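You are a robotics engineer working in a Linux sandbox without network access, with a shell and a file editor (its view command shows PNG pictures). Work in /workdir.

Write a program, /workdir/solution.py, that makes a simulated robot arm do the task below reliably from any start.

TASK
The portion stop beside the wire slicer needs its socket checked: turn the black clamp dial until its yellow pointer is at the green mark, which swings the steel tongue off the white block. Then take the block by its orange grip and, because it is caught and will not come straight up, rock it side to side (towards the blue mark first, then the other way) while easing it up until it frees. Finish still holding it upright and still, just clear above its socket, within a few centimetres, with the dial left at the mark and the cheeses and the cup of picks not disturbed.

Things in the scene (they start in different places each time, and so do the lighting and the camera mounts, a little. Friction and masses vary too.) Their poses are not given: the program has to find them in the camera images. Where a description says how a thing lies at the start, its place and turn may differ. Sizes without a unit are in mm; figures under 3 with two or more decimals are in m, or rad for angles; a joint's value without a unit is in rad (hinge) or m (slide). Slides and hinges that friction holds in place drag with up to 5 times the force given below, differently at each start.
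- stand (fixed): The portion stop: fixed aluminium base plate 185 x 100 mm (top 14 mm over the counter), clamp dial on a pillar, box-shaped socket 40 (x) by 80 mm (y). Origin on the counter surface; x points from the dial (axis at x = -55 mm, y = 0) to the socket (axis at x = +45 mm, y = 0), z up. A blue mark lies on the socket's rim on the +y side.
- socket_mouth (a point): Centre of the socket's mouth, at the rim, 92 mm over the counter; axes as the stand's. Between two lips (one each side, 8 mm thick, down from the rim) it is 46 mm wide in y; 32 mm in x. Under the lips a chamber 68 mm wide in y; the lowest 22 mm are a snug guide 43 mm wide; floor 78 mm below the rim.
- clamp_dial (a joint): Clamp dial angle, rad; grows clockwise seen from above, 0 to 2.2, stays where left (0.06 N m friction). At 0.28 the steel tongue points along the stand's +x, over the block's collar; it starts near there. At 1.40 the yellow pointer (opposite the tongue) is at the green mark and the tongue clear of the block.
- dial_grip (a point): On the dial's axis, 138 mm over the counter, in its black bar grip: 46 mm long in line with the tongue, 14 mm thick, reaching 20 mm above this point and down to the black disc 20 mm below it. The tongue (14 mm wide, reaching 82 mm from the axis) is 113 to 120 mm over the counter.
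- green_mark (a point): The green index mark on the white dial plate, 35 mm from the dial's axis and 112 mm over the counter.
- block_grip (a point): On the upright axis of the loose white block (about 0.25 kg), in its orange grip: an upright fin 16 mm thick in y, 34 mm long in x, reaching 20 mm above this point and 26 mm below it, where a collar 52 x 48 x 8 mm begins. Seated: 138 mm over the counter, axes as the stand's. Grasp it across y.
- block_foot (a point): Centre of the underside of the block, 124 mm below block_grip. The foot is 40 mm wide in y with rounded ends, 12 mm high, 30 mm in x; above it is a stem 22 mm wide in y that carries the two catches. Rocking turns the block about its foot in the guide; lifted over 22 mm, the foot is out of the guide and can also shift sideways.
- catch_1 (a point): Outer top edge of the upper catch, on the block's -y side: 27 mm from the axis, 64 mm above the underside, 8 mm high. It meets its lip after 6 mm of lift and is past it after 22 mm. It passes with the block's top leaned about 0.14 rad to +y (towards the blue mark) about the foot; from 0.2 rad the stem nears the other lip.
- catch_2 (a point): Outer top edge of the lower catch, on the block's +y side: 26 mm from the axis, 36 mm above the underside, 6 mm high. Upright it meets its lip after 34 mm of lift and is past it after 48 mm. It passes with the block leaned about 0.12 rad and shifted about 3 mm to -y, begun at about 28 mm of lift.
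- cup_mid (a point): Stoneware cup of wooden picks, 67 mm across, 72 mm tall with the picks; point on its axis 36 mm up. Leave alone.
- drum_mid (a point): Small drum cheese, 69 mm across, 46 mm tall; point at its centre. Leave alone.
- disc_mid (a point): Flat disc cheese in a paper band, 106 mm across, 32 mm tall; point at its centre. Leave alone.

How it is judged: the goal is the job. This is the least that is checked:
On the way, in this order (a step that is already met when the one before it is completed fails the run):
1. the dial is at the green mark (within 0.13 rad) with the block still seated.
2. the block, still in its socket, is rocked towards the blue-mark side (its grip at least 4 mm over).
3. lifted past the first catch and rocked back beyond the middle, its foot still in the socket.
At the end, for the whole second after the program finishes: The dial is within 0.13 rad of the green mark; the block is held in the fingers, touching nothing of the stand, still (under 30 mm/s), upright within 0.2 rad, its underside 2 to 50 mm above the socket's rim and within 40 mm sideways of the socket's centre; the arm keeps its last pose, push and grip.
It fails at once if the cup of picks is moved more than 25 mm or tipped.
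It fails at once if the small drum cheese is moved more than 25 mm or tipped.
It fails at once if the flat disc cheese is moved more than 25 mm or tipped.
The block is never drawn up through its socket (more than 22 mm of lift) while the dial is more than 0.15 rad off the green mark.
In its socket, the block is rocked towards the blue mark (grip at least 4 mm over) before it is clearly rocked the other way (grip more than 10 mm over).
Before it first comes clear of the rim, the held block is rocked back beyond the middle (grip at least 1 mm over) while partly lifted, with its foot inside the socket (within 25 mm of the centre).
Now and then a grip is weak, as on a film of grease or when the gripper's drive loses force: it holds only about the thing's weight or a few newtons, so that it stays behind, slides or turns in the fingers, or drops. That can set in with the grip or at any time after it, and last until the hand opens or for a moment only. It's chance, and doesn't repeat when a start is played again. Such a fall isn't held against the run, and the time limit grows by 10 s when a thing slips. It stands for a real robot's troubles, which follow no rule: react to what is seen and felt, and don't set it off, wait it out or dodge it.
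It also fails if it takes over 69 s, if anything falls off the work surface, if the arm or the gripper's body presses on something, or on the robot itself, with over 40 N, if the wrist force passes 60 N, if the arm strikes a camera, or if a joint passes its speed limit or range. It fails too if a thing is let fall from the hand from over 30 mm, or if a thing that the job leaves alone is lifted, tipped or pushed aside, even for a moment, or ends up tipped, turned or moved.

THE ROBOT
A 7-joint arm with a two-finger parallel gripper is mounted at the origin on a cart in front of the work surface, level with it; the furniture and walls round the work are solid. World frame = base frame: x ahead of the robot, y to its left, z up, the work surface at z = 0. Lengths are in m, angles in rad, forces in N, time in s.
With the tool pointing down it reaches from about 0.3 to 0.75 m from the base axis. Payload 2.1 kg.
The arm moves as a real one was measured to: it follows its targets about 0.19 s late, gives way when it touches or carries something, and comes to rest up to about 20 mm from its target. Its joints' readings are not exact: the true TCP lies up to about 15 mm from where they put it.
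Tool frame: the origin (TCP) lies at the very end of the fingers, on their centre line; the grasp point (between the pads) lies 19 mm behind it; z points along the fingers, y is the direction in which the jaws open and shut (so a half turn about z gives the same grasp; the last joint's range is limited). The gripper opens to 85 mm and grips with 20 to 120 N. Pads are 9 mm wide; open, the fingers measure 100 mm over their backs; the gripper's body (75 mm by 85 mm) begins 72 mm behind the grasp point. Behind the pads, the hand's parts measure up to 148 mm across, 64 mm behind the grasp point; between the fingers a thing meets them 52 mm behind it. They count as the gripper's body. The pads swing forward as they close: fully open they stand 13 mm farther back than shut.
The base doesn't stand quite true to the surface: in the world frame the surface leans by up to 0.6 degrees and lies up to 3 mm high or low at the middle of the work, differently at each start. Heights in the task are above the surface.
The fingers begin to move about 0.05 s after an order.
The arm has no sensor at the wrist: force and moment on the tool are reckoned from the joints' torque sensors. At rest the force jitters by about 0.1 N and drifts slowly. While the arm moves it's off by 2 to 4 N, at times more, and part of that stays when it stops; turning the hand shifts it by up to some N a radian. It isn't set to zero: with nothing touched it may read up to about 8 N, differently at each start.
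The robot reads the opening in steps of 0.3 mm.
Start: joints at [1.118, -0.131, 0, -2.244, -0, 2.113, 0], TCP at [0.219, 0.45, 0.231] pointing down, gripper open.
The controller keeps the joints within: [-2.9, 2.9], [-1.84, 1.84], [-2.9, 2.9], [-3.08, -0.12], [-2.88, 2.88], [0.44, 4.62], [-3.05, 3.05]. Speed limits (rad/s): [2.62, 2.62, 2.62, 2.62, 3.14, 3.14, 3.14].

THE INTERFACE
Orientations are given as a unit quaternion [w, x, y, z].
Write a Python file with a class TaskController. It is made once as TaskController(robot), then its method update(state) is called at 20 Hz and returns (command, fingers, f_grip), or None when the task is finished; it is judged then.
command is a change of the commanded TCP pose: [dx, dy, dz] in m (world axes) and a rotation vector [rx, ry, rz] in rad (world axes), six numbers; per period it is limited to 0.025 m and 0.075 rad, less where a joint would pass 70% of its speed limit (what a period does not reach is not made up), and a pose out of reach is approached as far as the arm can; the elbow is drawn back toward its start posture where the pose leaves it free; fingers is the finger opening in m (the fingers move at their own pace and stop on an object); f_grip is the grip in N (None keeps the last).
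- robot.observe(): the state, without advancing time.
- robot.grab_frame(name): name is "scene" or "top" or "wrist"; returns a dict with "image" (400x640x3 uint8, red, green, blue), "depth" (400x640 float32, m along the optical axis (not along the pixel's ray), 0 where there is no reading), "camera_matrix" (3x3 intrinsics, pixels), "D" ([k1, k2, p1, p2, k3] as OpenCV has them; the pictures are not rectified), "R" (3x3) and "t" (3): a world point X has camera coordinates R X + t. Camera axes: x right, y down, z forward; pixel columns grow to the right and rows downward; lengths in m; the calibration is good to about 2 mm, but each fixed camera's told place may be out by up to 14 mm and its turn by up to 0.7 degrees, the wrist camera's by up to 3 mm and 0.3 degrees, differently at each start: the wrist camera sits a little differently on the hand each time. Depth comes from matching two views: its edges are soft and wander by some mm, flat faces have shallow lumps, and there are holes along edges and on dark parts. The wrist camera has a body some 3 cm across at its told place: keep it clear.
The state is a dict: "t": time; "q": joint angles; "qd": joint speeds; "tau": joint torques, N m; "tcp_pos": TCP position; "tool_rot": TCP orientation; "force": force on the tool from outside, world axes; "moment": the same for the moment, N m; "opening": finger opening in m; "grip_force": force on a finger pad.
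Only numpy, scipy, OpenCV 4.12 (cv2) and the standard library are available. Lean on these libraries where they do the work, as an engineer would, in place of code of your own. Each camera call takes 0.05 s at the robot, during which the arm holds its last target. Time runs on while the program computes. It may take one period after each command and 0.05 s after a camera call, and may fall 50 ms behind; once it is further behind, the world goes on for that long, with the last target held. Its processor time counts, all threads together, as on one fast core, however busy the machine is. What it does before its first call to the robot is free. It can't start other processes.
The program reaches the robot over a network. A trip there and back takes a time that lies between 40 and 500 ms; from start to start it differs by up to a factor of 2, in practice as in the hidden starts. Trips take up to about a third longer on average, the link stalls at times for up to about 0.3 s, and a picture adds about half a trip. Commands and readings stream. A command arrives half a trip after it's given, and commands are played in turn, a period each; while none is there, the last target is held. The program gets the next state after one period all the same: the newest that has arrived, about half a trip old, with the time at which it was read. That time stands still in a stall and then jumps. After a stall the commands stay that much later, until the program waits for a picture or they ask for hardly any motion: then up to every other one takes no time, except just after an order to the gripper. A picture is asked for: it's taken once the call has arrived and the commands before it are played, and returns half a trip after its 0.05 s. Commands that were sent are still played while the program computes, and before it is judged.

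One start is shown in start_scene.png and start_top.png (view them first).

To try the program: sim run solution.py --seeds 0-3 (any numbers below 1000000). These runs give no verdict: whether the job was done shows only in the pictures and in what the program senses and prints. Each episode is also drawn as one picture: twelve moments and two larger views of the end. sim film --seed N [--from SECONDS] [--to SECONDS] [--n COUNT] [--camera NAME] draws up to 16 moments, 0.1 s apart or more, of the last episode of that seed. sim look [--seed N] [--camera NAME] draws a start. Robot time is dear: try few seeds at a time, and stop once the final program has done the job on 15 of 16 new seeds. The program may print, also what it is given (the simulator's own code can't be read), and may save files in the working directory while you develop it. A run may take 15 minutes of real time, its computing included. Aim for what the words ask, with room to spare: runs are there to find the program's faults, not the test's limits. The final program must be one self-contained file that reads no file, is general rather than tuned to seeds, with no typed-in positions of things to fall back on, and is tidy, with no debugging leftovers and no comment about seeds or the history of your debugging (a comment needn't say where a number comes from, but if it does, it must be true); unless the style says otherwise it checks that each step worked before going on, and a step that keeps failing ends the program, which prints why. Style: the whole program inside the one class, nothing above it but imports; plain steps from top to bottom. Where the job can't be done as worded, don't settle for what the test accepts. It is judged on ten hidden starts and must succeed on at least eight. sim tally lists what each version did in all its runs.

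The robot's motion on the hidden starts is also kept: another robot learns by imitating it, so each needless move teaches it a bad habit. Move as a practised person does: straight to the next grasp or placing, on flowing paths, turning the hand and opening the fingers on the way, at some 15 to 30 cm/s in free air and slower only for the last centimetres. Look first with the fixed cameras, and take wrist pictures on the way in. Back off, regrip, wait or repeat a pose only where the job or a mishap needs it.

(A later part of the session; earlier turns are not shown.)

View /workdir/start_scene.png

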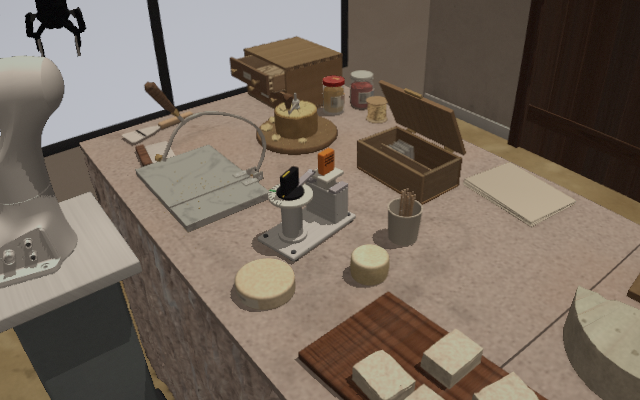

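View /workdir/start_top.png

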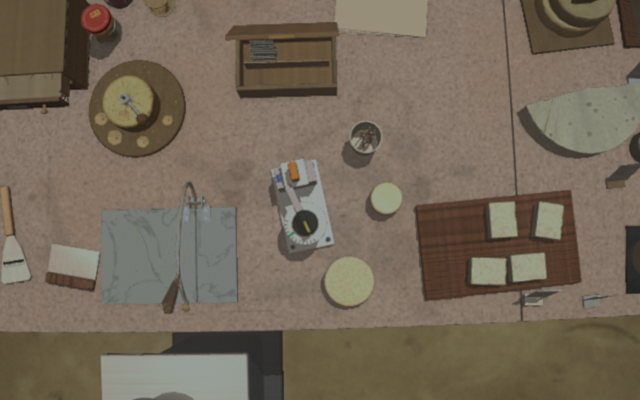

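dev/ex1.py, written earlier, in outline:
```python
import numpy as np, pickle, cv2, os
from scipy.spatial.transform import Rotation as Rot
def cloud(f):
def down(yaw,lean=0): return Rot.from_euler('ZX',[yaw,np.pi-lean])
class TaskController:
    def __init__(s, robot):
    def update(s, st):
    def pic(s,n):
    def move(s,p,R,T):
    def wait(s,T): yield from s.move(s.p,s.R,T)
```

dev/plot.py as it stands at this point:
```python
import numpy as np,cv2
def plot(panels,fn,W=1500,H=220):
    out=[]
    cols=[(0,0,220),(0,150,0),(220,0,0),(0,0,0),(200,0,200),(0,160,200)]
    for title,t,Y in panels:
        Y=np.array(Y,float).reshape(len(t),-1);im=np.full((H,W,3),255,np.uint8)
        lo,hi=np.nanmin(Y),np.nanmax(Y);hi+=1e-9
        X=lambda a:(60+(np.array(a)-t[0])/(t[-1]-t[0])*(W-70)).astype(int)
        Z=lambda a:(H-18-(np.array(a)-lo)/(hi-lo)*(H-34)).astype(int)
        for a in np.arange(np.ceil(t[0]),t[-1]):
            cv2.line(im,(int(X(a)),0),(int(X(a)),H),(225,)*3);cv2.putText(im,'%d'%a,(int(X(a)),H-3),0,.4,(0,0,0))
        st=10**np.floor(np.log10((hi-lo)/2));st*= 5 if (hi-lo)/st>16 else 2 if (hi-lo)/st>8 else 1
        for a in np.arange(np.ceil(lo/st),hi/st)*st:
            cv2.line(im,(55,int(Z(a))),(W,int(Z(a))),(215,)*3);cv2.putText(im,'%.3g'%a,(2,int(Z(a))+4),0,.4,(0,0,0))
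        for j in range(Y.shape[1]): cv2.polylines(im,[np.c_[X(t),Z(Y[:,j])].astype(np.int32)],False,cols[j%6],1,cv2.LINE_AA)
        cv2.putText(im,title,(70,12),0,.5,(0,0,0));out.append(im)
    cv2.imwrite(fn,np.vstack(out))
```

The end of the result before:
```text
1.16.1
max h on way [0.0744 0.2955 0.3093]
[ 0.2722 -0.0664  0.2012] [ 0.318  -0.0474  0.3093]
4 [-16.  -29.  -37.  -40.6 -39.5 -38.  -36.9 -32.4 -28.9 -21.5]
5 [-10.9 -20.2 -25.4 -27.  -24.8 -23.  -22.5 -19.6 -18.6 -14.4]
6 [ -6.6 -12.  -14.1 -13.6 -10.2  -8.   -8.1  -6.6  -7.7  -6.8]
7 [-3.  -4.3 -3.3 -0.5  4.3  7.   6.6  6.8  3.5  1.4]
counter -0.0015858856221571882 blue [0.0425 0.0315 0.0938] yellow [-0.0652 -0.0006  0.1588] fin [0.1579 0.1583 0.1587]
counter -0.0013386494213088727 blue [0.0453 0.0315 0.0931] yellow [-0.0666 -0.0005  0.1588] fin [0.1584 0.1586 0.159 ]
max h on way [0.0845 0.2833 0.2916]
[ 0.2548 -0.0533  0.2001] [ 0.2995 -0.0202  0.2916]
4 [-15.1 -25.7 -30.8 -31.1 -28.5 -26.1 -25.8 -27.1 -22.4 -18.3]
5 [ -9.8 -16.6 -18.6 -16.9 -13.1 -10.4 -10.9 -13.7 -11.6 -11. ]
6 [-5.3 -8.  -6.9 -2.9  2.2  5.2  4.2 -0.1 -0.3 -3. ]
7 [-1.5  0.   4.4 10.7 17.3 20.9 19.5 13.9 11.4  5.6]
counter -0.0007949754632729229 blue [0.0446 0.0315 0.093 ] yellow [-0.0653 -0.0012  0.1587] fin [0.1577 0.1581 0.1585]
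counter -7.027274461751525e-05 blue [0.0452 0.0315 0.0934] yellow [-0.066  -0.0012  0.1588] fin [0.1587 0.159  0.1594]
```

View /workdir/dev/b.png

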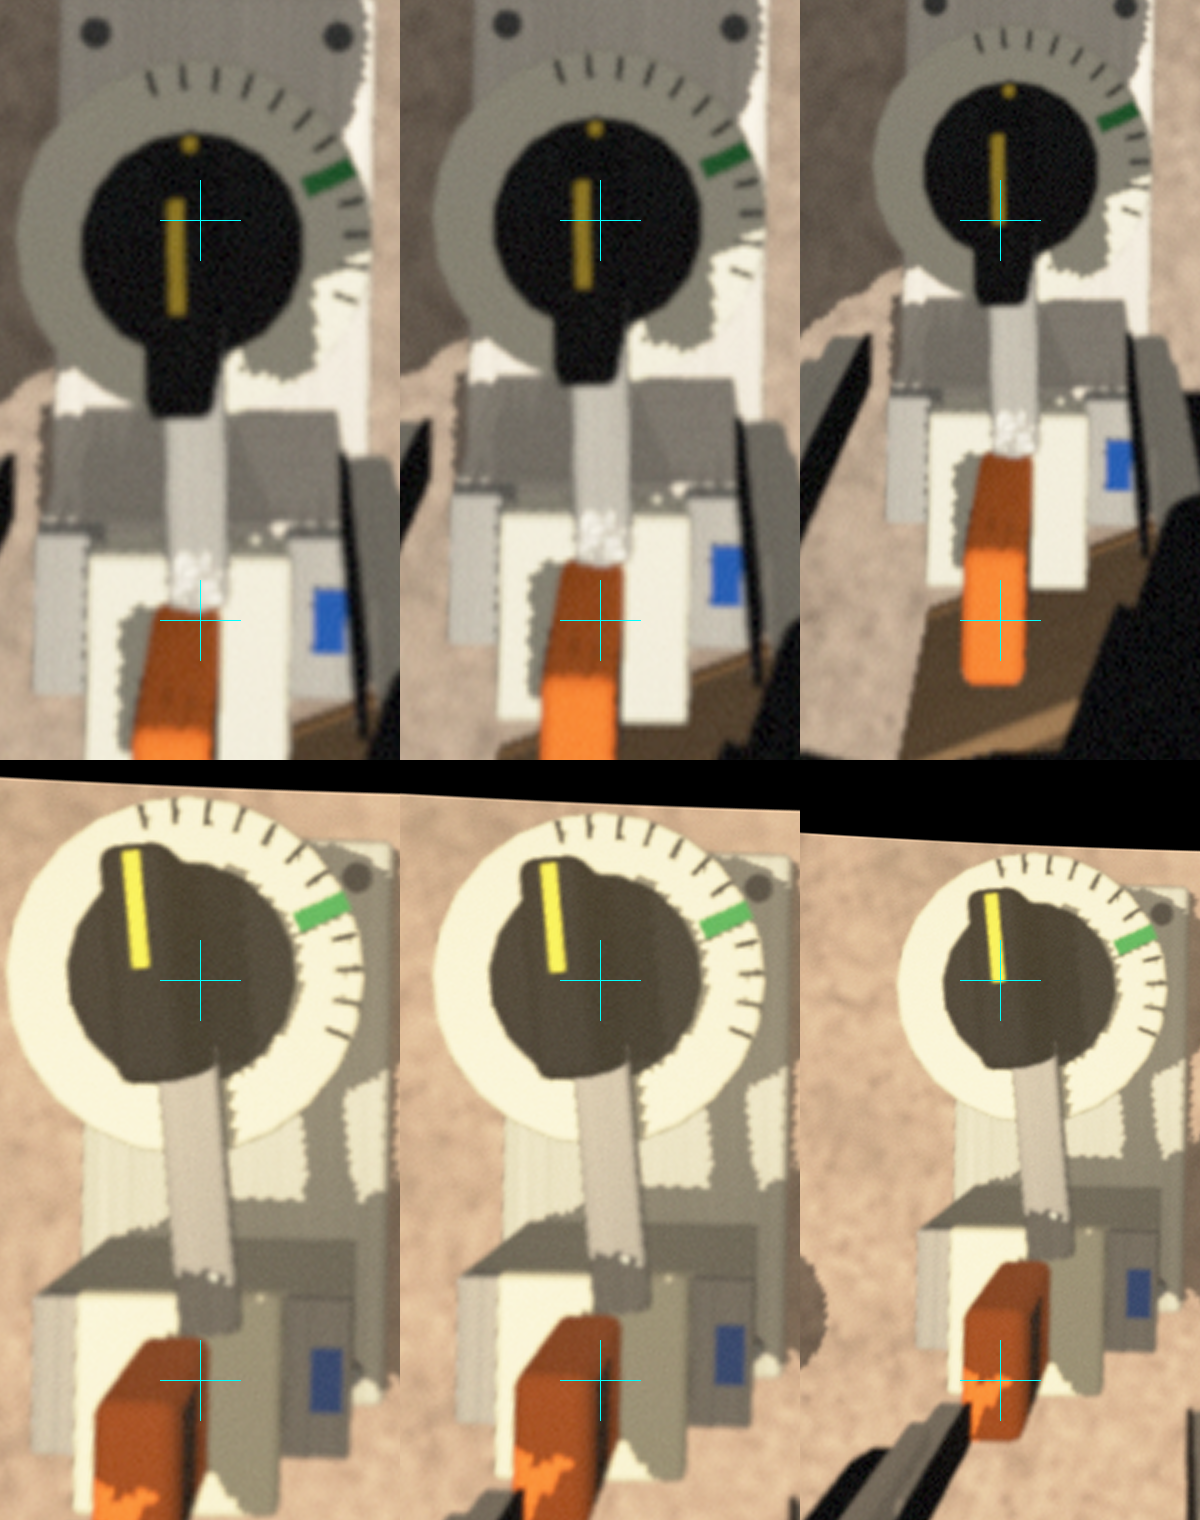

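```bash
cd /workdir; cat > dev/v5.py <<'E'
import pickle,numpy as np,cv2,sys,glob
sys.path.insert(0,'dev');from ex1 import cloud
o=[]
for p in sorted(glob.glob('dev/cap_*.pkl')):
    d=pickle.load(open(p,'rb'));r=[]
    for n in ('top','scene'):
        f=d[n];P=cloud(f)[f['depth']>0];G=np.full((200,300),-1.)
        i=((1-P[:,0])*200).astype(int);j=((.75-P[:,1])*200).astype(int);m=(i>=0)&(i<200)&(j>=0)&(j<300)
        np.maximum.at(G,(i[m],j[m]),P[m,2])
        im=cv2.applyColorMap(np.clip(G/.32*255,0,255).astype(np.uint8),cv2.COLORMAP_TURBO);im[G<-.1]=0
        im=cv2.resize(im,None,fx=2,fy=2,interpolation=0);cv2.circle(im,(300,400),200,(255,255,255));cv2.circle(im,(120,312),4,(255,255,255));r.append(im)
    o.append(np.hstack(r))
cv2.imwrite('dev/b.png',np.vstack(o[:3]))
E
python3 dev/v5.py
```

View /workdir/dev/b.png

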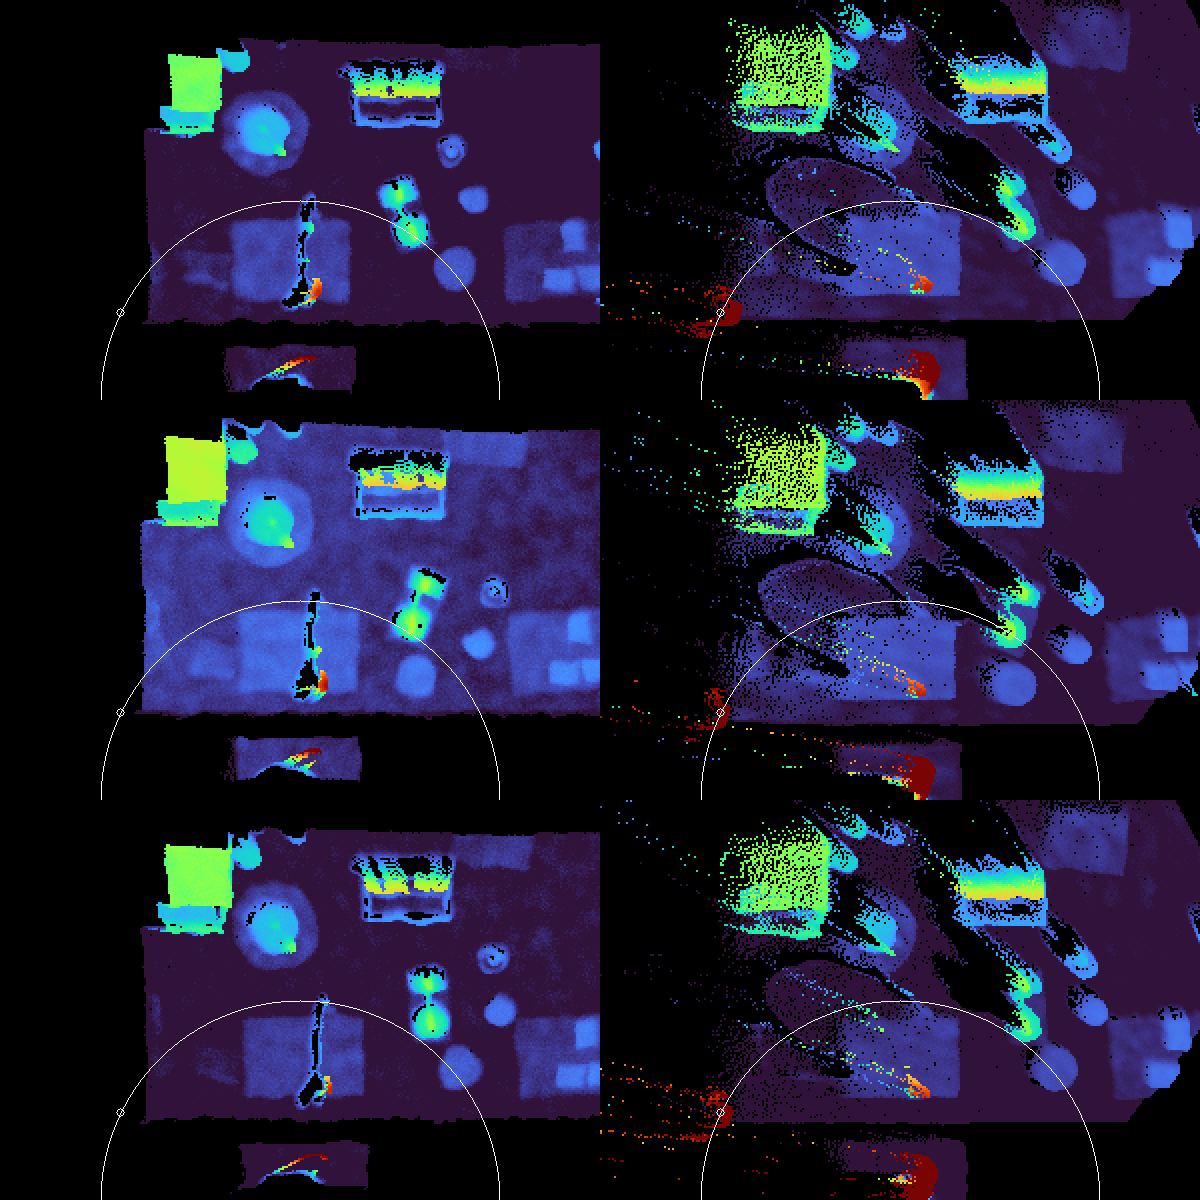

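```bash
cd /workdir; cat > solution.py <<'E'
import itertools

import cv2
import numpy as np
from numpy.linalg import inv, norm
from scipy.interpolate import PchipInterpolator
from scipy.optimize import least_squares
from scipy.spatial.transform import Rotation


class TaskController:
    """Turns the clamp dial to its mark, then rocks the block up out of its socket.

    Poses are 4x4 matrices in the world. A "place" is (x, y, z, yaw, lean, pitch) in the stand's
    frame, lean being towards the blue mark. The hand's frame is the tool's with z up, so that hand,
    block and stand share their axes when all is upright. Steps that move the arm are generators
    that yield one command a period.
    """

    class Failure(Exception):
        """A step could not be done."""

    PERIOD = 0.05
    TRIES = 4

    # The stand.
    DIAL_X, SOCKET_X = -0.055, 0.045
    FLOOR_Z, RIM_Z, TOP_Z = 0.014, 0.092, 0.158
    DIAL_ALONG_X, DIAL_MARK = 0.28, 1.40
    GREEN_MARK, BLUE_MARK = (-0.0702, 0.0315, 0.113), (0.045, 0.0325, 0.093)
    POINTER_RADIUS = 0.011
    BAR_THICKNESS = 0.014

    # The block, from the centre of its underside.
    FIN_CENTRE, FIN_HALF, FIN_ROUNDING = np.array([0, 0, 0.121]), np.array([0.017, 0.008, 0.023]), 0.003
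    # Its way out, leg by leg, as (seconds, sideways shift of the foot, lift, lean).
    WAY_OUT = (
        ((0.8, 0.0, 0.002, 0.135), (0.8, 0.0, 0.026, 0.135)),
        ((1.1, -0.003, 0.030, -0.12), (0.7, -0.003, 0.049, -0.12)),
        ((0.5, 0.0, 0.055, -0.06), (0.6, 0.0, 0.070, 0.0), (0.7, 0.0, 0.096, 0.0)),
    )

    # The hand.
    WIDE, OPEN, GRIP_FORCE = 0.085, 0.05, 100.0
    DIAL_TCP_Z, BLOCK_TCP_Z, CLEAR_Z = 0.128, 0.107, 0.18
    TRIM_LIMIT = np.array([0.015, 0.015, 0.018, 0.06, 0.06, 0.08])

    # Lower and upper HSV bounds.
    ORANGE = (4, 140, 45), (17, 255, 255)
    YELLOW = (19, 105, 60), (36, 255, 255)
    GREEN = (42, 65, 40), (88, 255, 255)
    BLUE = (98, 75, 45), (125, 255, 255)

    def __init__(self, robot):
        self.robot = robot
        self.steps = self.run()
        self.state = None
        self.view = None            # the latest picture
        self.trips = []             # network round trips, as timed by the pictures
        self.level = np.eye(3)      # takes out the tilt in the hand's reported orientation
        self.stand = np.eye(4)
        self.dial = None
        self.target = None          # the pose that the arm has been commanded to
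        self.aims = []              # (time, wanted pose of the hand)
        self.trim = np.zeros(6)     # what the target needs beyond the aim, against friction and load
        self.fingers = self.WIDE
        self.grasp = None           # the state as the fingers shut on what they hold

    def update(self, state):
        self.state = state
        try:
            return next(self.steps, None)
        except self.Failure as why:
            print(f"Stopped: {why}.")
            return None

    # ---------------------------------------------------------------- the job

    def run(self):
        self.target = self.hand()
        self.aims.append((self.state["t"], self.target))
        self.find_stand()
        yield from self.swing_to_stand()
        yield from self.measure_stand()
        yield from self.set_dial()
        yield from self.free_block()
        print("Done: the dial is at the mark and the block is held above its socket.")

    def find_stand(self):
        """Place the stand roughly from a fixed camera: an orange fin with a black dial 10 cm from it."""
        for camera in ("top", "scene", "top"):
            self.take_picture(camera)
            cloud = self.cloud(2)
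            for pixels in self.blobs(self.ORANGE):
                fin = np.median(self.points(pixels), axis=0)
                around = (abs(norm(cloud[:, :2] - fin[:2], axis=1) - 0.1) < 0.045) & (abs(cloud[:, 2] - fin[2]) < 0.05)
                if not 0.1 < fin[2] < 0.19 or around.sum() < 80:
                    continue
                u, v = self.grid(2)[around].T
                brightness = self.view["hsv"][v, u, 2]
                dark = cloud[around][brightness <= np.percentile(brightness, 20), :2]
                dial = np.median(dark, axis=0)
                if np.median(norm(dark - dial, axis=1)) < 0.03:
                    dx, dy = fin[:2] - dial
                    self.stand = self.pose(*dial, 0, np.arctan2(dy, dx)) @ self.pose(-self.DIAL_X, 0, 0)
                    return
        raise self.Failure("the fixed cameras do not show the portion stop")

    def swing_to_stand(self):
        """Swing about the base, over whatever stands on the way, to just short of the dial."""
        start, dial = self.target[:3, 3], self.apply(self.stand, (self.DIAL_X, 0, 0.235))
        share = np.array([0.06, 0.2, 0.35, 0.5, 0.65, 0.8, 0.92, 1.0])
        first, last = np.arctan2(start[1], start[0]), np.arctan2(dial[1], dial[0])
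        last += np.clip(first - last, -0.08, 0.08)
        bearing = first + share * (last - first)
        radius = np.interp(share, (0, 1), (norm(start[:2]), norm(dial[:2])))
        way = np.c_[radius * np.cos(bearing), radius * np.sin(bearing), np.interp(share, (0, 1), (start[2], dial[2]))]
        cloud = self.cloud(3)
        below = norm(cloud[:, None, :2] - way[2:, :2], axis=2).min(axis=1) < 0.1
        rise = np.clip(cloud[below, 2].max(initial=0) + 0.07 - dial[2], 0.02, 0.15)
        way[:, 2] += rise * np.sin(np.pi * share)
        seconds = norm(np.diff(way, axis=0, prepend=[start]), axis=1) / np.r_[0.14, [0.29] * 6, 0.19]
        yaw = self.place(self.target)[3] * (1 - share)
        places = np.c_[self.apply(inv(self.stand), way), yaw]
        yield from self.move(zip(seconds, places), ease_out=False)

    def measure_stand(self):
        """Place the stand exactly from the wrist camera, by its pointer and its two marks."""
        for _ in range(self.TRIES):
            self.take_picture("wrist")
            self.level_on_counter()
            if self.fit_stand():
                return
            yield from self.settle()
        raise self.Failure("the wrist camera does not show the pointer and both marks")

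    def set_dial(self):
        """Turn the dial to the mark, and see from above the block that it has stayed there."""
        for _ in range(self.TRIES):
            yield from self.reach((self.DIAL_X, 0, self.DIAL_TCP_Z, self.DIAL_ALONG_X - self.dial, 0, 0))
            if (yield from self.grip(self.BAR_THICKNESS)):
                yield from self.turn_dial()
            yield from self.release()
            if abs(self.dial - self.DIAL_MARK) < 0.05:
                yield from self.cross_to_block()
            if self.look() and abs(self.dial - self.DIAL_MARK) < 0.07:
                return
        raise self.Failure("the dial could not be set to the green mark")

    def turn_dial(self):
        """Turn the held dial by what it lacks, and once more if the pointer ends a little off."""
        for _ in range(2):
            lacking = self.DIAL_MARK - self.dial
            x, y, z, yaw = self.place(self.hand())[:4]
            if not (yield from self.move([(0.4 + 0.9 * abs(lacking), (x, y, z, yaw - lacking))])):
                return
            yield from self.settle(0.006)
            if not self.look() or not 0.04 < abs(self.dial - self.DIAL_MARK) < 0.25:
                return

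    def cross_to_block(self):
        """Rise off the dial and arc over to the block, turning the hand back on the way."""
        x, y, _, yaw = self.place(self.aims[-1][1])[:4]
        yield from self.move([(0.4, (x + 0.004, y, self.CLEAR_Z - 0.008, 0.85 * yaw)),
                              (0.35, (0.0, 0, self.CLEAR_Z + 0.012, 0.42 * yaw)),
                              (0.5, (self.SOCKET_X, 0, self.CLEAR_Z, 0))])

    def free_block(self):
        """Take the block and rock it out; after a slip or a jam, set it down and take it afresh."""
        for _ in range(self.TRIES):
            fin = self.stand @ self.pose(*self.find_block()) @ self.pose(0, 0, self.BLOCK_TCP_Z)
            yield from self.reach(self.place(fin))
            if (yield from self.grip(2 * self.FIN_HALF[1])):
                if (yield from self.rock_out()):
                    return
                yield from self.set_down()
            yield from self.release()
            self.look()
        raise self.Failure("the block keeps slipping or jamming")

    def rock_out(self):
        """Lead the block along its way out, looking after each leg whether it has come along."""
        self.look()
        block = self.find_block()
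        held = self.in_hand(block)
        for leg in self.WAY_OUT:
            way = [(seconds, (self.SOCKET_X, shift, self.FLOOR_Z + lift, 0, lean))
                   for seconds, shift, lift, lean in leg if self.FLOOR_Z + lift > block[2] - 0.004]
            if not way:
                continue
            if not (yield from self.move(way, held)):
                return False
            yield from self.settle(0.004)
            self.look()
            slip = inv(held) @ self.in_hand(self.find_block())
            if norm(slip[:3, 3]) > 0.008:
                print("The block has slipped in the fingers.")
                return False
        return True

    def set_down(self):
        """Take the block back down the way it came, if it is still between the fingers."""
        if self.state["opening"] < 0.008:
            return
        self.look()
        block = self.find_block()
        way = [(0.6, (self.SOCKET_X, shift, self.FLOOR_Z + lift, 0, lean))
               for _, shift, lift, lean in itertools.chain(*self.WAY_OUT) if self.FLOOR_Z + lift < block[2]]
        yield from self.move(way[::-1] + [(0.6, (self.SOCKET_X, 0, self.FLOOR_Z))], self.in_hand(block))
        yield from self.settle(0.004)

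    # ---------------------------------------------------------------- moving

    def reach(self, place):
        """Bring the open fingers round a grip, from above unless they are round it already."""
        self.fingers = self.OPEN
        here = self.place(self.aims[-1][1])
        over = np.r_[place[:2], max(self.CLEAR_Z, place[2] + 0.05), place[3:]]
        high = here[2] > over[2] + 0.02
        way = []
        if norm(here[:2] - over[:2]) > 0.025:
            if here[2] < over[2] - 0.01:
                way.append((0.5, np.r_[here[:2], over[2], here[3:]]))
            way.append((max(norm(over[:3] - here[:3]) / 0.15, abs(over[3] - here[3])), over))
        way.append((0.75 if way else max(0.75, 1.2 * abs(place[3] - here[3])), place))
        yield from self.move(way, ease_in=not high)
        yield from self.settle()

    def grip(self, thickness):
        """Shut the fingers; tell whether they have stopped on something that thick."""
        self.fingers = 0.0
        openings = []
        while len(openings) < 40:
            yield self.servo(self.aims[-1][1])
            openings.append(self.state["opening"])
            if len(openings) > 3 and np.ptp(openings[-3:]) < 0.0005 and openings[-1] < thickness + 0.004:
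                break
        self.grasp = self.state
        return abs(openings[-1] - thickness) < 0.004

    def release(self):
        self.fingers, self.grasp = self.OPEN, None
        for _ in range(40):
            yield self.servo(self.aims[-1][1])
            if self.state["opening"] > 0.026:
                return
        raise self.Failure("the fingers do not open")

    def move(self, way, held=np.eye(4), ease_in=True, ease_out=True):
        """Lead the hand, or the thing `held` in it, smoothly through `way`, a list of (seconds, place).

        Stops and returns False if a grasp is felt to fail or to meet too much resistance.
        """
        times, places = [0.0], [self.place(self.aims[-1][1] @ held)]
        for seconds, place in way:
            times.append(times[-1] + seconds)
            places.append(np.pad(place, (0, 6 - len(place))))
        end = times[-1]
        # A repeated place makes the curve start or end at rest.
        curve = PchipInterpolator([-1] * ease_in + times + [end + 1] * ease_out,
                                  places[:1] * ease_in + places + places[-1:] * ease_out)
        for t in np.linspace(0, end, round(end / self.PERIOD) + 1)[1:]:
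            yield self.servo(self.stand @ self.pose(*curve(t)) @ inv(held))
            if self.grasp and (norm(self.load()) > 25 or abs(self.state["opening"] - self.grasp["opening"]) > 0.003):
                print("The grasp gives way or meets resistance.")
                return False
        return True

    def settle(self, within=0.002):
        """Let the lagging arm catch up with its aim."""
        for _ in range(16):
            error = self.gap(self.aims[-1][1], self.hand())
            if norm(error[:3]) < within and norm(error[3:]) < 0.025:
                return
            yield self.servo(self.aims[-1][1])

    def servo(self, aim):
        """This period's command: the aim, plus a trim fed by the arm's error from where it is due by now."""
        now = self.state["t"]
        elapsed = min(now - self.aims[-1][0], 2 * self.PERIOD)
        lag = 0.2 + np.median(self.trips)
        self.aims.append((now, aim))
        while self.aims[1][0] <= now - lag:
            del self.aims[0]
        (t0, before), (t1, after) = self.aims[:2]
        due = self.shifted(before, self.gap(after, before) * np.clip(1 - (t1 - now + lag) / self.PERIOD, 0, 1))
        error = self.gap(due, self.hand())
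        if self.grasp:
            # Give way to contact rather than wind up against it.
            load = self.load()
            error[:3] += 0.0008 * (load - np.clip(load, (-3, -3, -9), 3))
        # In fast motion the error tells more about the lag than about friction.
        under_way = self.gap(aim, due)
        error /= 1 + (norm(under_way[:3]) / 0.025) ** 2 + (norm(under_way[3:]) / 0.15) ** 2
        self.trim = np.clip(self.trim + 2.2 * elapsed * error, -self.TRIM_LIMIT, self.TRIM_LIMIT)
        command = self.gap(self.shifted(aim, self.trim + 0.4 * error), self.target)
        command /= max(1, norm(command[:3]) / 0.02, norm(command[3:]) / 0.072)
        self.target = self.shifted(self.target, command)
        return command, self.fingers, self.GRIP_FORCE

    def hand(self):
        hand = self.pose(*self.state["tcp_pos"])
        hand[:3, :3] = self.level @ Rotation.from_quat(np.roll(self.state["tool_rot"], -1)).as_matrix() * (1, -1, -1)
        return hand

    def load(self):
        return self.state["force"] - self.grasp["force"]

    # ---------------------------------------------------------------- seeing

    def take_picture(self, camera):
        view = self.view = self.robot.grab_frame(camera)
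        asked, self.state = self.state["t"], self.robot.observe()
        self.trips.append(np.clip((self.state["t"] - asked - self.PERIOD) / 1.5, 0.04, 0.5))
        view["hsv"] = cv2.cvtColor(view["image"], cv2.COLOR_RGB2HSV)
        view["pose"] = inv(np.r_[np.c_[view["R"], view["t"]], [[0, 0, 0, 1]]])
        if camera == "wrist":
            self.tilt_view(self.level)

    def tilt_view(self, turn):
        """Turn the picture's viewpoint about the TCP."""
        pose, tcp = self.view["pose"], self.state["tcp_pos"]
        pose[:3] = np.c_[turn @ pose[:3, :3], tcp + turn @ (pose[:3, 3] - tcp)]

    def level_on_counter(self):
        """Correct the hand's reported orientation so that the counter is seen level."""
        cloud = self.cloud(12)
        x, y, z = cloud[abs(cloud[:, 2]) < 0.04].T
        plane = least_squares(lambda p: p[0] * (x - x.mean()) + p[1] * (y - y.mean()) + p[2] - z,
                              (0, 0, np.median(z)), loss="cauchy", f_scale=0.0015).x
        turn = Rotation.from_rotvec((-plane[1], plane[0], 0)).as_matrix()
        self.tilt_view(turn)
        self.level = turn @ self.level
        for pose in [self.target] + [aim for _, aim in self.aims]:
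            pose[:3, :3] = turn @ pose[:3, :3]

    def fit_stand(self):
        """Fit the stand to the dial's axis and the two marks; tell whether they were seen and agree."""
        pointer = self.find_pointer(0.06)
        green, blue = self.find_mark(self.GREEN, self.GREEN_MARK, 0.06), self.find_mark(self.BLUE, self.BLUE_MARK, 0.06)
        if pointer is None or green is None or blue is None:
            return False
        middle, along = pointer
        along = along * np.sign(along @ (green.mean(axis=0) - blue.mean(axis=0)))
        seen = np.array([middle - self.POINTER_RADIUS * along, green.mean(axis=0), blue.mean(axis=0)])
        model = np.array([(self.DIAL_X, 0, self.TOP_Z), self.GREEN_MARK, self.BLUE_MARK])
        yaw = np.angle(np.vdot(*((p - p.mean(axis=0)) @ (1, 1j, 0) for p in (model, seen))))
        offsets = seen - self.apply(self.pose(0, 0, 0, yaw), model)
        if np.ptp(offsets, axis=0).max() > 0.006:
            return False
        self.stand = self.stand @ self.pose(*offsets.mean(axis=0), yaw)
        return self.read_dial()

    def look(self):
        """Take a wrist picture, keep the stand on its green mark, and tell whether the dial could be read."""
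        self.take_picture("wrist")
        green = self.find_mark(self.GREEN, self.GREEN_MARK, 0.01)
        if green is not None:
            self.stand = self.stand @ self.pose(*(green.mean(axis=0) - self.GREEN_MARK))
        return self.read_dial()

    def read_dial(self):
        pointer = self.find_pointer(0.02)
        if pointer is None:
            return False
        middle, along = pointer
        tongue = along * np.sign(along @ ((self.DIAL_X, 0, 0) - middle))
        self.dial = self.DIAL_ALONG_X - np.arctan2(tongue[1], tongue[0])
        return True

    def find_pointer(self, within):
        """Middle and line of the yellow stripe on the dial's bar, or None."""
        stripe = self.find_mark(self.YELLOW, (self.DIAL_X, 0, self.TOP_Z), within)
        if stripe is None:
            return None
        middle = stripe.mean(axis=0)
        along = np.linalg.svd(stripe - middle, full_matrices=False)[2][0]
        return (middle, along) if np.ptp(stripe @ along) > 0.012 else None

    def find_mark(self, colour, near, within):
        """Points, in the stand's frame, of the largest level patch of a colour near a point, or None."""
        camera = inv(self.stand) @ self.view["pose"]
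        for pixels in self.blobs(colour):
            middle = np.median(self.apply(inv(self.stand), self.points(pixels)), axis=0)
            if norm(middle - near) < within and pixels.min() > 0:
                rays = self.rays(pixels) @ camera[:3, :3].T
                return camera[:3, 3] + rays * (middle[2] - camera[2, 3]) / rays[:, 2:]
        return None

    def find_block(self):
        """The block's place, from a fit of its fin to the orange outline and depth in the wrist picture."""
        for pixels in self.blobs(self.ORANGE):
            points = self.apply(inv(self.stand), self.points(pixels))
            top = np.median(points[points[:, 2] > np.percentile(points[:, 2], 90) - 0.004], axis=0)
            if len(pixels) > 150 and norm(top[:2] - (self.SOCKET_X, 0)) < 0.07 and top[2] > self.TOP_Z - 0.02:
                break
        else:
            raise self.Failure("the block is not to be seen in or over its socket")
        points = points[::len(points) // 60 + 1]
        camera = inv(self.view["pose"]) @ self.stand
        focal = self.view["camera_matrix"][0, 0]
        angles = np.linspace(0, 2 * np.pi, 24, endpoint=False)
        sides = np.array([np.cos(angles), np.sin(angles)])
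        outline = (self.rays(cv2.convexHull(pixels)[:, 0])[:, :2] @ sides).max(axis=0)
        core = self.FIN_HALF - self.FIN_ROUNDING
        corners = core * list(itertools.product((-1, 1), repeat=3))
        # The socket keeps the block square to it, and shut fingers give it their own lean.
        likely = np.r_[self.place(self.hand())[3:5], 0] if self.grasp else np.zeros(3)
        leeway = (0.01, 0.01, 0.05) if self.grasp else (0.01, 0.1, 0.01)

        def misfit(place):
            fin = self.pose(*place)
            seen = self.apply(camera @ fin, corners)
            extent = ((seen[:, :2] @ sides + self.FIN_ROUNDING) / seen[:, 2:]).max(axis=0)
            beyond = abs(self.apply(inv(fin), points)) - core
            distance = norm(np.maximum(beyond, 0), axis=1) + np.minimum(beyond.max(axis=1), 0) - self.FIN_ROUNDING
            return np.r_[(extent - outline) * focal, distance / 0.002, (place[3:] - likely) / leeway]

        fit = least_squares(misfit, np.r_[top - (0, 0, self.FIN_HALF[2]), likely], loss="soft_l1",
                            x_scale=[0.001] * 3 + [0.03] * 3, ftol=1e-3, max_nfev=25)
        return self.place(self.stand @ self.pose(*fit.x) @ self.pose(*-self.FIN_CENTRE))

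    def in_hand(self, place):
        return inv(self.hand()) @ self.stand @ self.pose(*place)

    def blobs(self, colour):
        """Pixels (u, v) of each patch of a colour that has depth readings, the largest first."""
        _, labels, stats, _ = cv2.connectedComponentsWithStats(cv2.inRange(self.view["hsv"], *colour))
        for label in 1 + np.argsort(-stats[1:, cv2.CC_STAT_AREA]):
            u, v, width, height, area = stats[label]
            if area < 15:
                return
            pixels = np.argwhere(labels[v:v + height, u:u + width].T == label) + (u, v)
            if np.count_nonzero(self.view["depth"][pixels[:, 1], pixels[:, 0]]) >= 5:
                yield pixels

    def grid(self, stride):
        return stride * np.argwhere(self.view["depth"][::stride, ::stride].T > 0)

    def cloud(self, stride):
        return self.points(self.grid(stride))

    def points(self, pixels):
        """World points of those pixels that have a depth reading."""
        depth = self.view["depth"][pixels[:, 1], pixels[:, 0]]
        return self.apply(self.view["pose"], (self.rays(pixels) * depth[:, None])[depth > 0])

    def rays(self, pixels):
        flat = cv2.undistortPoints(np.ascontiguousarray(pixels[:, None], float), self.view["camera_matrix"], self.view["D"])
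        return np.c_[flat[:, 0], np.ones(len(pixels))]

    # ---------------------------------------------------------------- geometry

    @staticmethod
    def pose(x, y, z, yaw=0.0, lean=0.0, pitch=0.0):
        pose = np.eye(4)
        pose[:3, :3] = Rotation.from_euler("ZXY", (yaw, -lean, pitch)).as_matrix()
        pose[:3, 3] = x, y, z
        return pose

    def place(self, pose):
        local = inv(self.stand) @ pose
        return np.r_[local[:3, 3], Rotation.from_matrix(local[:3, :3]).as_euler("ZXY") * (1, -1, 1)]

    @staticmethod
    def apply(pose, points):
        return points @ pose[:3, :3].T + pose[:3, 3]

    @staticmethod
    def gap(to, start):
        """Shift and rotation vector from one pose to another."""
        return np.r_[to[:3, 3] - start[:3, 3], Rotation.from_matrix(to[:3, :3] @ start[:3, :3].T).as_rotvec()]

    @staticmethod
    def shifted(pose, gap):
        moved = np.eye(4)
        moved[:3] = np.c_[Rotation.from_rotvec(gap[3:]).as_matrix() @ pose[:3, :3], pose[:3, 3] + gap[:3]]
        return moved
E
cat > dev/tail.py <<'E'


import pickle, time, os, traceback
np.set_printoptions(precision=1, suppress=True, linewidth=170)
Base = TaskController
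class TaskController(Base):
    def __init__(s, robot):
        super().__init__(robot); s.log=[]; s.fr=[]; s.id=None
    def phase(s):
        g=s.steps; n=[]
        while g is not None and hasattr(g,'gi_code'): n.append(g.gi_code.co_name); g=g.gi_yieldfrom
        return '/'.join(n[1:])
    def update(s, st):
        try: c=super().update(st)
        except Exception: print(traceback.format_exc()); c=None
        s.log.append(dict(st=st,hand=s.hand(),aim=s.aims[-1][1].copy(),stand=s.stand.copy(),trim=s.trim.copy(),ph=s.phase(),load=s.load() if s.grasp else np.zeros(3)))
        if c is None:
            print('id',s.id,'trip',np.median(s.trips).round(3),'t',st['t'])
            pickle.dump((s.log,s.fr),open(f'/workdir/dev/logs/{s.id}.pkl','wb'))
        return s.fault(c)
    def fault(s,c): return c
    def take_picture(s,n):
        super().take_picture(n)
        if s.id is None: s.id='%s_%d'%(TAG,int(abs(s.view['t'][0])*1e6)%10000)
        s.fr.append(dict(n=n,view=s.view,state=s.state,stand=s.stand.copy(),level=s.level.copy(),grasp=s.grasp))
    def fit_stand(s):
        a=s.stand; r=super().fit_stand(); print('%.2f fit'%s.state['t'],r,-s.place(a)*1e3,'dial',s.dial); return r
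    def look(s):
        a=s.stand; r=super().look(); print('%.2f look'%s.state['t'],r,-s.place(a)[:3]*1e3,'dial %.3f'%s.dial,'hand',s.place(s.hand())*1e3,'open %.1f gf %.0f'%(s.state['opening']*1e3,s.state['grip_force'])); return r
    def find_block(s,*a):
        b=super().find_block(*a); h=s.in_hand(b)
        print('      block',(b-(.045,0,.014,0,0,0))*1e3,'in hand',s.place(s.stand@h)*1e3 if s.grasp else ''); return b
E
cat > dev/go.sh <<'E'
#!/bin/bash
# go.sh TAG seeds [extra]
cd /workdir; mkdir -p dev/logs
(cat solution.py; echo "TAG='$1'"; cat dev/tail.py $3) > dev/logged.py
sim run dev/logged.py --seeds $2
E
cat > dev/show.py <<'E'
import pickle,numpy as np,cv2,sys
sys.path[:0]=['dev','.'];from plot import plot
from solution import TaskController as T
log,fr=pickle.load(open(f'dev/logs/{sys.argv[1]}.pkl','rb'))
t0=float(sys.argv[2]) if len(sys.argv)>2 else 3.5
t1=float(sys.argv[3]) if len(sys.argv)>3 else 99
c=T(None);c.stand=log[-1]['stand'];log=[l for l in log if t0<=l['st']['t']<t1]
t=np.array([l['st']['t'] for l in log]);h=np.array([c.place(l['hand']) for l in log]);a=np.array([c.place(l['aim']) for l in log])
plot([('x(-dial/socket),y hand; aim',t,np.clip(np.c_[abs(h[:,0]+.005)-.05,h[:,1],abs(a[:,0]+.005)-.05,a[:,1]]*1e3,-22,22)),('z',t,np.c_[h[:,2],a[:,2]]*1e3),('yaw lean pitch',t,np.clip(np.c_[h[:,3:],a[:,3:]],-.2,.2)),
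('load',t,[l['load'] for l in log]),('trim',t,[l['trim'][:3]*1e3 for l in log]),('open, gf',t,[(l['st']['opening']*1e3,l['st']['grip_force']) for l in log])],'dev/a.png')
ims=[]
for f in fr[1:]:
    im=f['view']['image'][:,130:470].copy();cv2.putText(im,'%.1f'%f['state']['t'],(5,20),0,.7,(0,255,255),2);ims.append(im)
while len(ims)%4: ims.append(ims[0]*0)
cv2.imwrite('dev/b.png',np.vstack([np.hstack(ims[i:i+4]) for i in range(0,len(ims),4)])[...,::-1])
E
chmod +x dev/go.sh; dev/go.sh a 0-1
```

```text
seed 0: ran (19.52 s, 0.06 s of it while the program computed)
  peaks (forces smoothed over 0.04 s; joint_speed as a share of its limit): {'wrist_N': 28.88, 'joint_speed': 0.45}
  printed:
    3.38 fit True [  4.5  -3.7   8.2 -14.2   0.   -0. ] dial 0.264155879970219
    7.02 look True [-0.3 -0.9 -0.3] dial 1.398 hand [  -55.8    -3.2   124.3 -1144.1    10.3     1.6] open 10.9 gf 103
    8.69 look True [-0.7 -0.1  0.6] dial 1.419 hand [ 41.2   4.1 182.1 -62.3 -13.  -42.5] open 50.0 gf 0
          block [  3.2  -5.5   1.2  -4.6  35.  -19.4] in hand 
    10.98 look False [ 0. -0. -0.] dial 1.419 hand [ 47.3  -0.5 122.8  -3.   35.3 -21. ] open 13.3 gf 98
          block [  3.7  -2.5   2.  -16.4  37.6 -34.1] in hand [  -0.9    1.7 -106.8  -13.3    2.6  -12.6]
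    13.21 look True [0.6 1.6 0.1] dial 1.418 hand [ 50.    9.  146.9   6.4 140.5  12.3] open 13.3 gf 98
          block [  4.1  -4.2  26.7  -6.  142.9 -10.9] in hand [   0.4    1.9 -107.   -12.3    2.2  -21.4]
    15.34 look True [-3.5  0.7 -1.4] dial 1.419 hand [  51.3  -16.4  169.9   13.6 -128.1   14.8] open 13.3 gf 98
          block [   4.7   -1.9   49.2   -0.9 -127.2   -5. ] in hand [   0.2    0.7 -107.7  -14.4    0.7  -21.6]
    18.12 look True [ 3.  -2.7  1.6] dial 1.416 hand [ 47.9   1.6 183.   14.5   0.9  19.2] open 13.0 gf 101
          block [  3.7   6.2  60.1   0.4   2.3 -28.1] in hand [   3.     4.6 -108.9  -14.1    1.1  -47.3]
    Done: the dial is at the mark and the block is held above its socket.
    id a_4316 trip 0.089 t 17.9417
seed 1: ran (19.56 s, 0.08 s of it while the program computed)
  peaks (forces smoothed over 0.04 s; joint_speed as a share of its limit): {'wrist_N': 10.46, 'joint_speed': 0.39}
  printed:
    3.33 fit True [  6.6 -30.4   4.9  88.8   0.   -0. ] dial 0.18843316021649775
    7.01 look True [-2.4  0.6  0.1] dial 1.383 hand [  -54.4     0.1   124.6 -1128.      2.2     8.3] open 10.9 gf 104
    8.63 look True [ 1.6 -0.5 -0.1] dial 1.407 hand [ 38.7   1.9 184.6 -67.9  28.3 -31.3] open 50.0 gf 0
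          block [  4.2  -5.3   0.6  -6.8  30.2 -31.1] in hand 
    10.17 look False [ 0.9  0.2 -0.3] dial 1.407 hand [ 45.6  -2.  116.5   3.5  24.5 -27.5] open 13.6 gf 97
          block [  8.4  -4.2   1.7 -13.7  18.1 -67.9] in hand [   5.     0.3 -101.   -17.3   -5.9  -40. ]
    12.69 look True [ 1.4  0.7 -0.2] dial 1.403 hand [ 47.9  14.9 143.7  14.1 150.4  35.3] open 13.6 gf 98
          block [  7.6   0.1  31.3   0.4 144.4 -31.6] in hand [  8.   -0.  -99.3 -13.3  -6.4 -64.8]
    15.43 look True [-4.8  0.2 -0.3] dial 1.410 hand [  49.8  -13.4  168.2   24.3 -125.7   40.3] open 13.6 gf 98
          block [   7.5   -1.1   54.1    9.7 -129.2  -15.1] in hand [   7.1   -0.4 -100.6  -14.3   -4.1  -57.2]
    18.15 look True [ 2.5 -1.6  0.7] dial 1.408 hand [ 38.6   3.1 211.3  15.6   9.6  42.8] open 13.6 gf 98
          block [ -6.6   2.8  96.6 -25.   -0.1   7.2] in hand [   4.1    0.6 -100.6  -40.2  -11.5  -35.2]
    Done: the dial is at the mark and the block is held above its socket.
    id a_4772 trip 0.05 t 18.025
seed 0 drawn, picture: /workdir/pics/film_8_0.png
seed 1 drawn, picture: /workdir/pics/film_8_1.png
2 run
```

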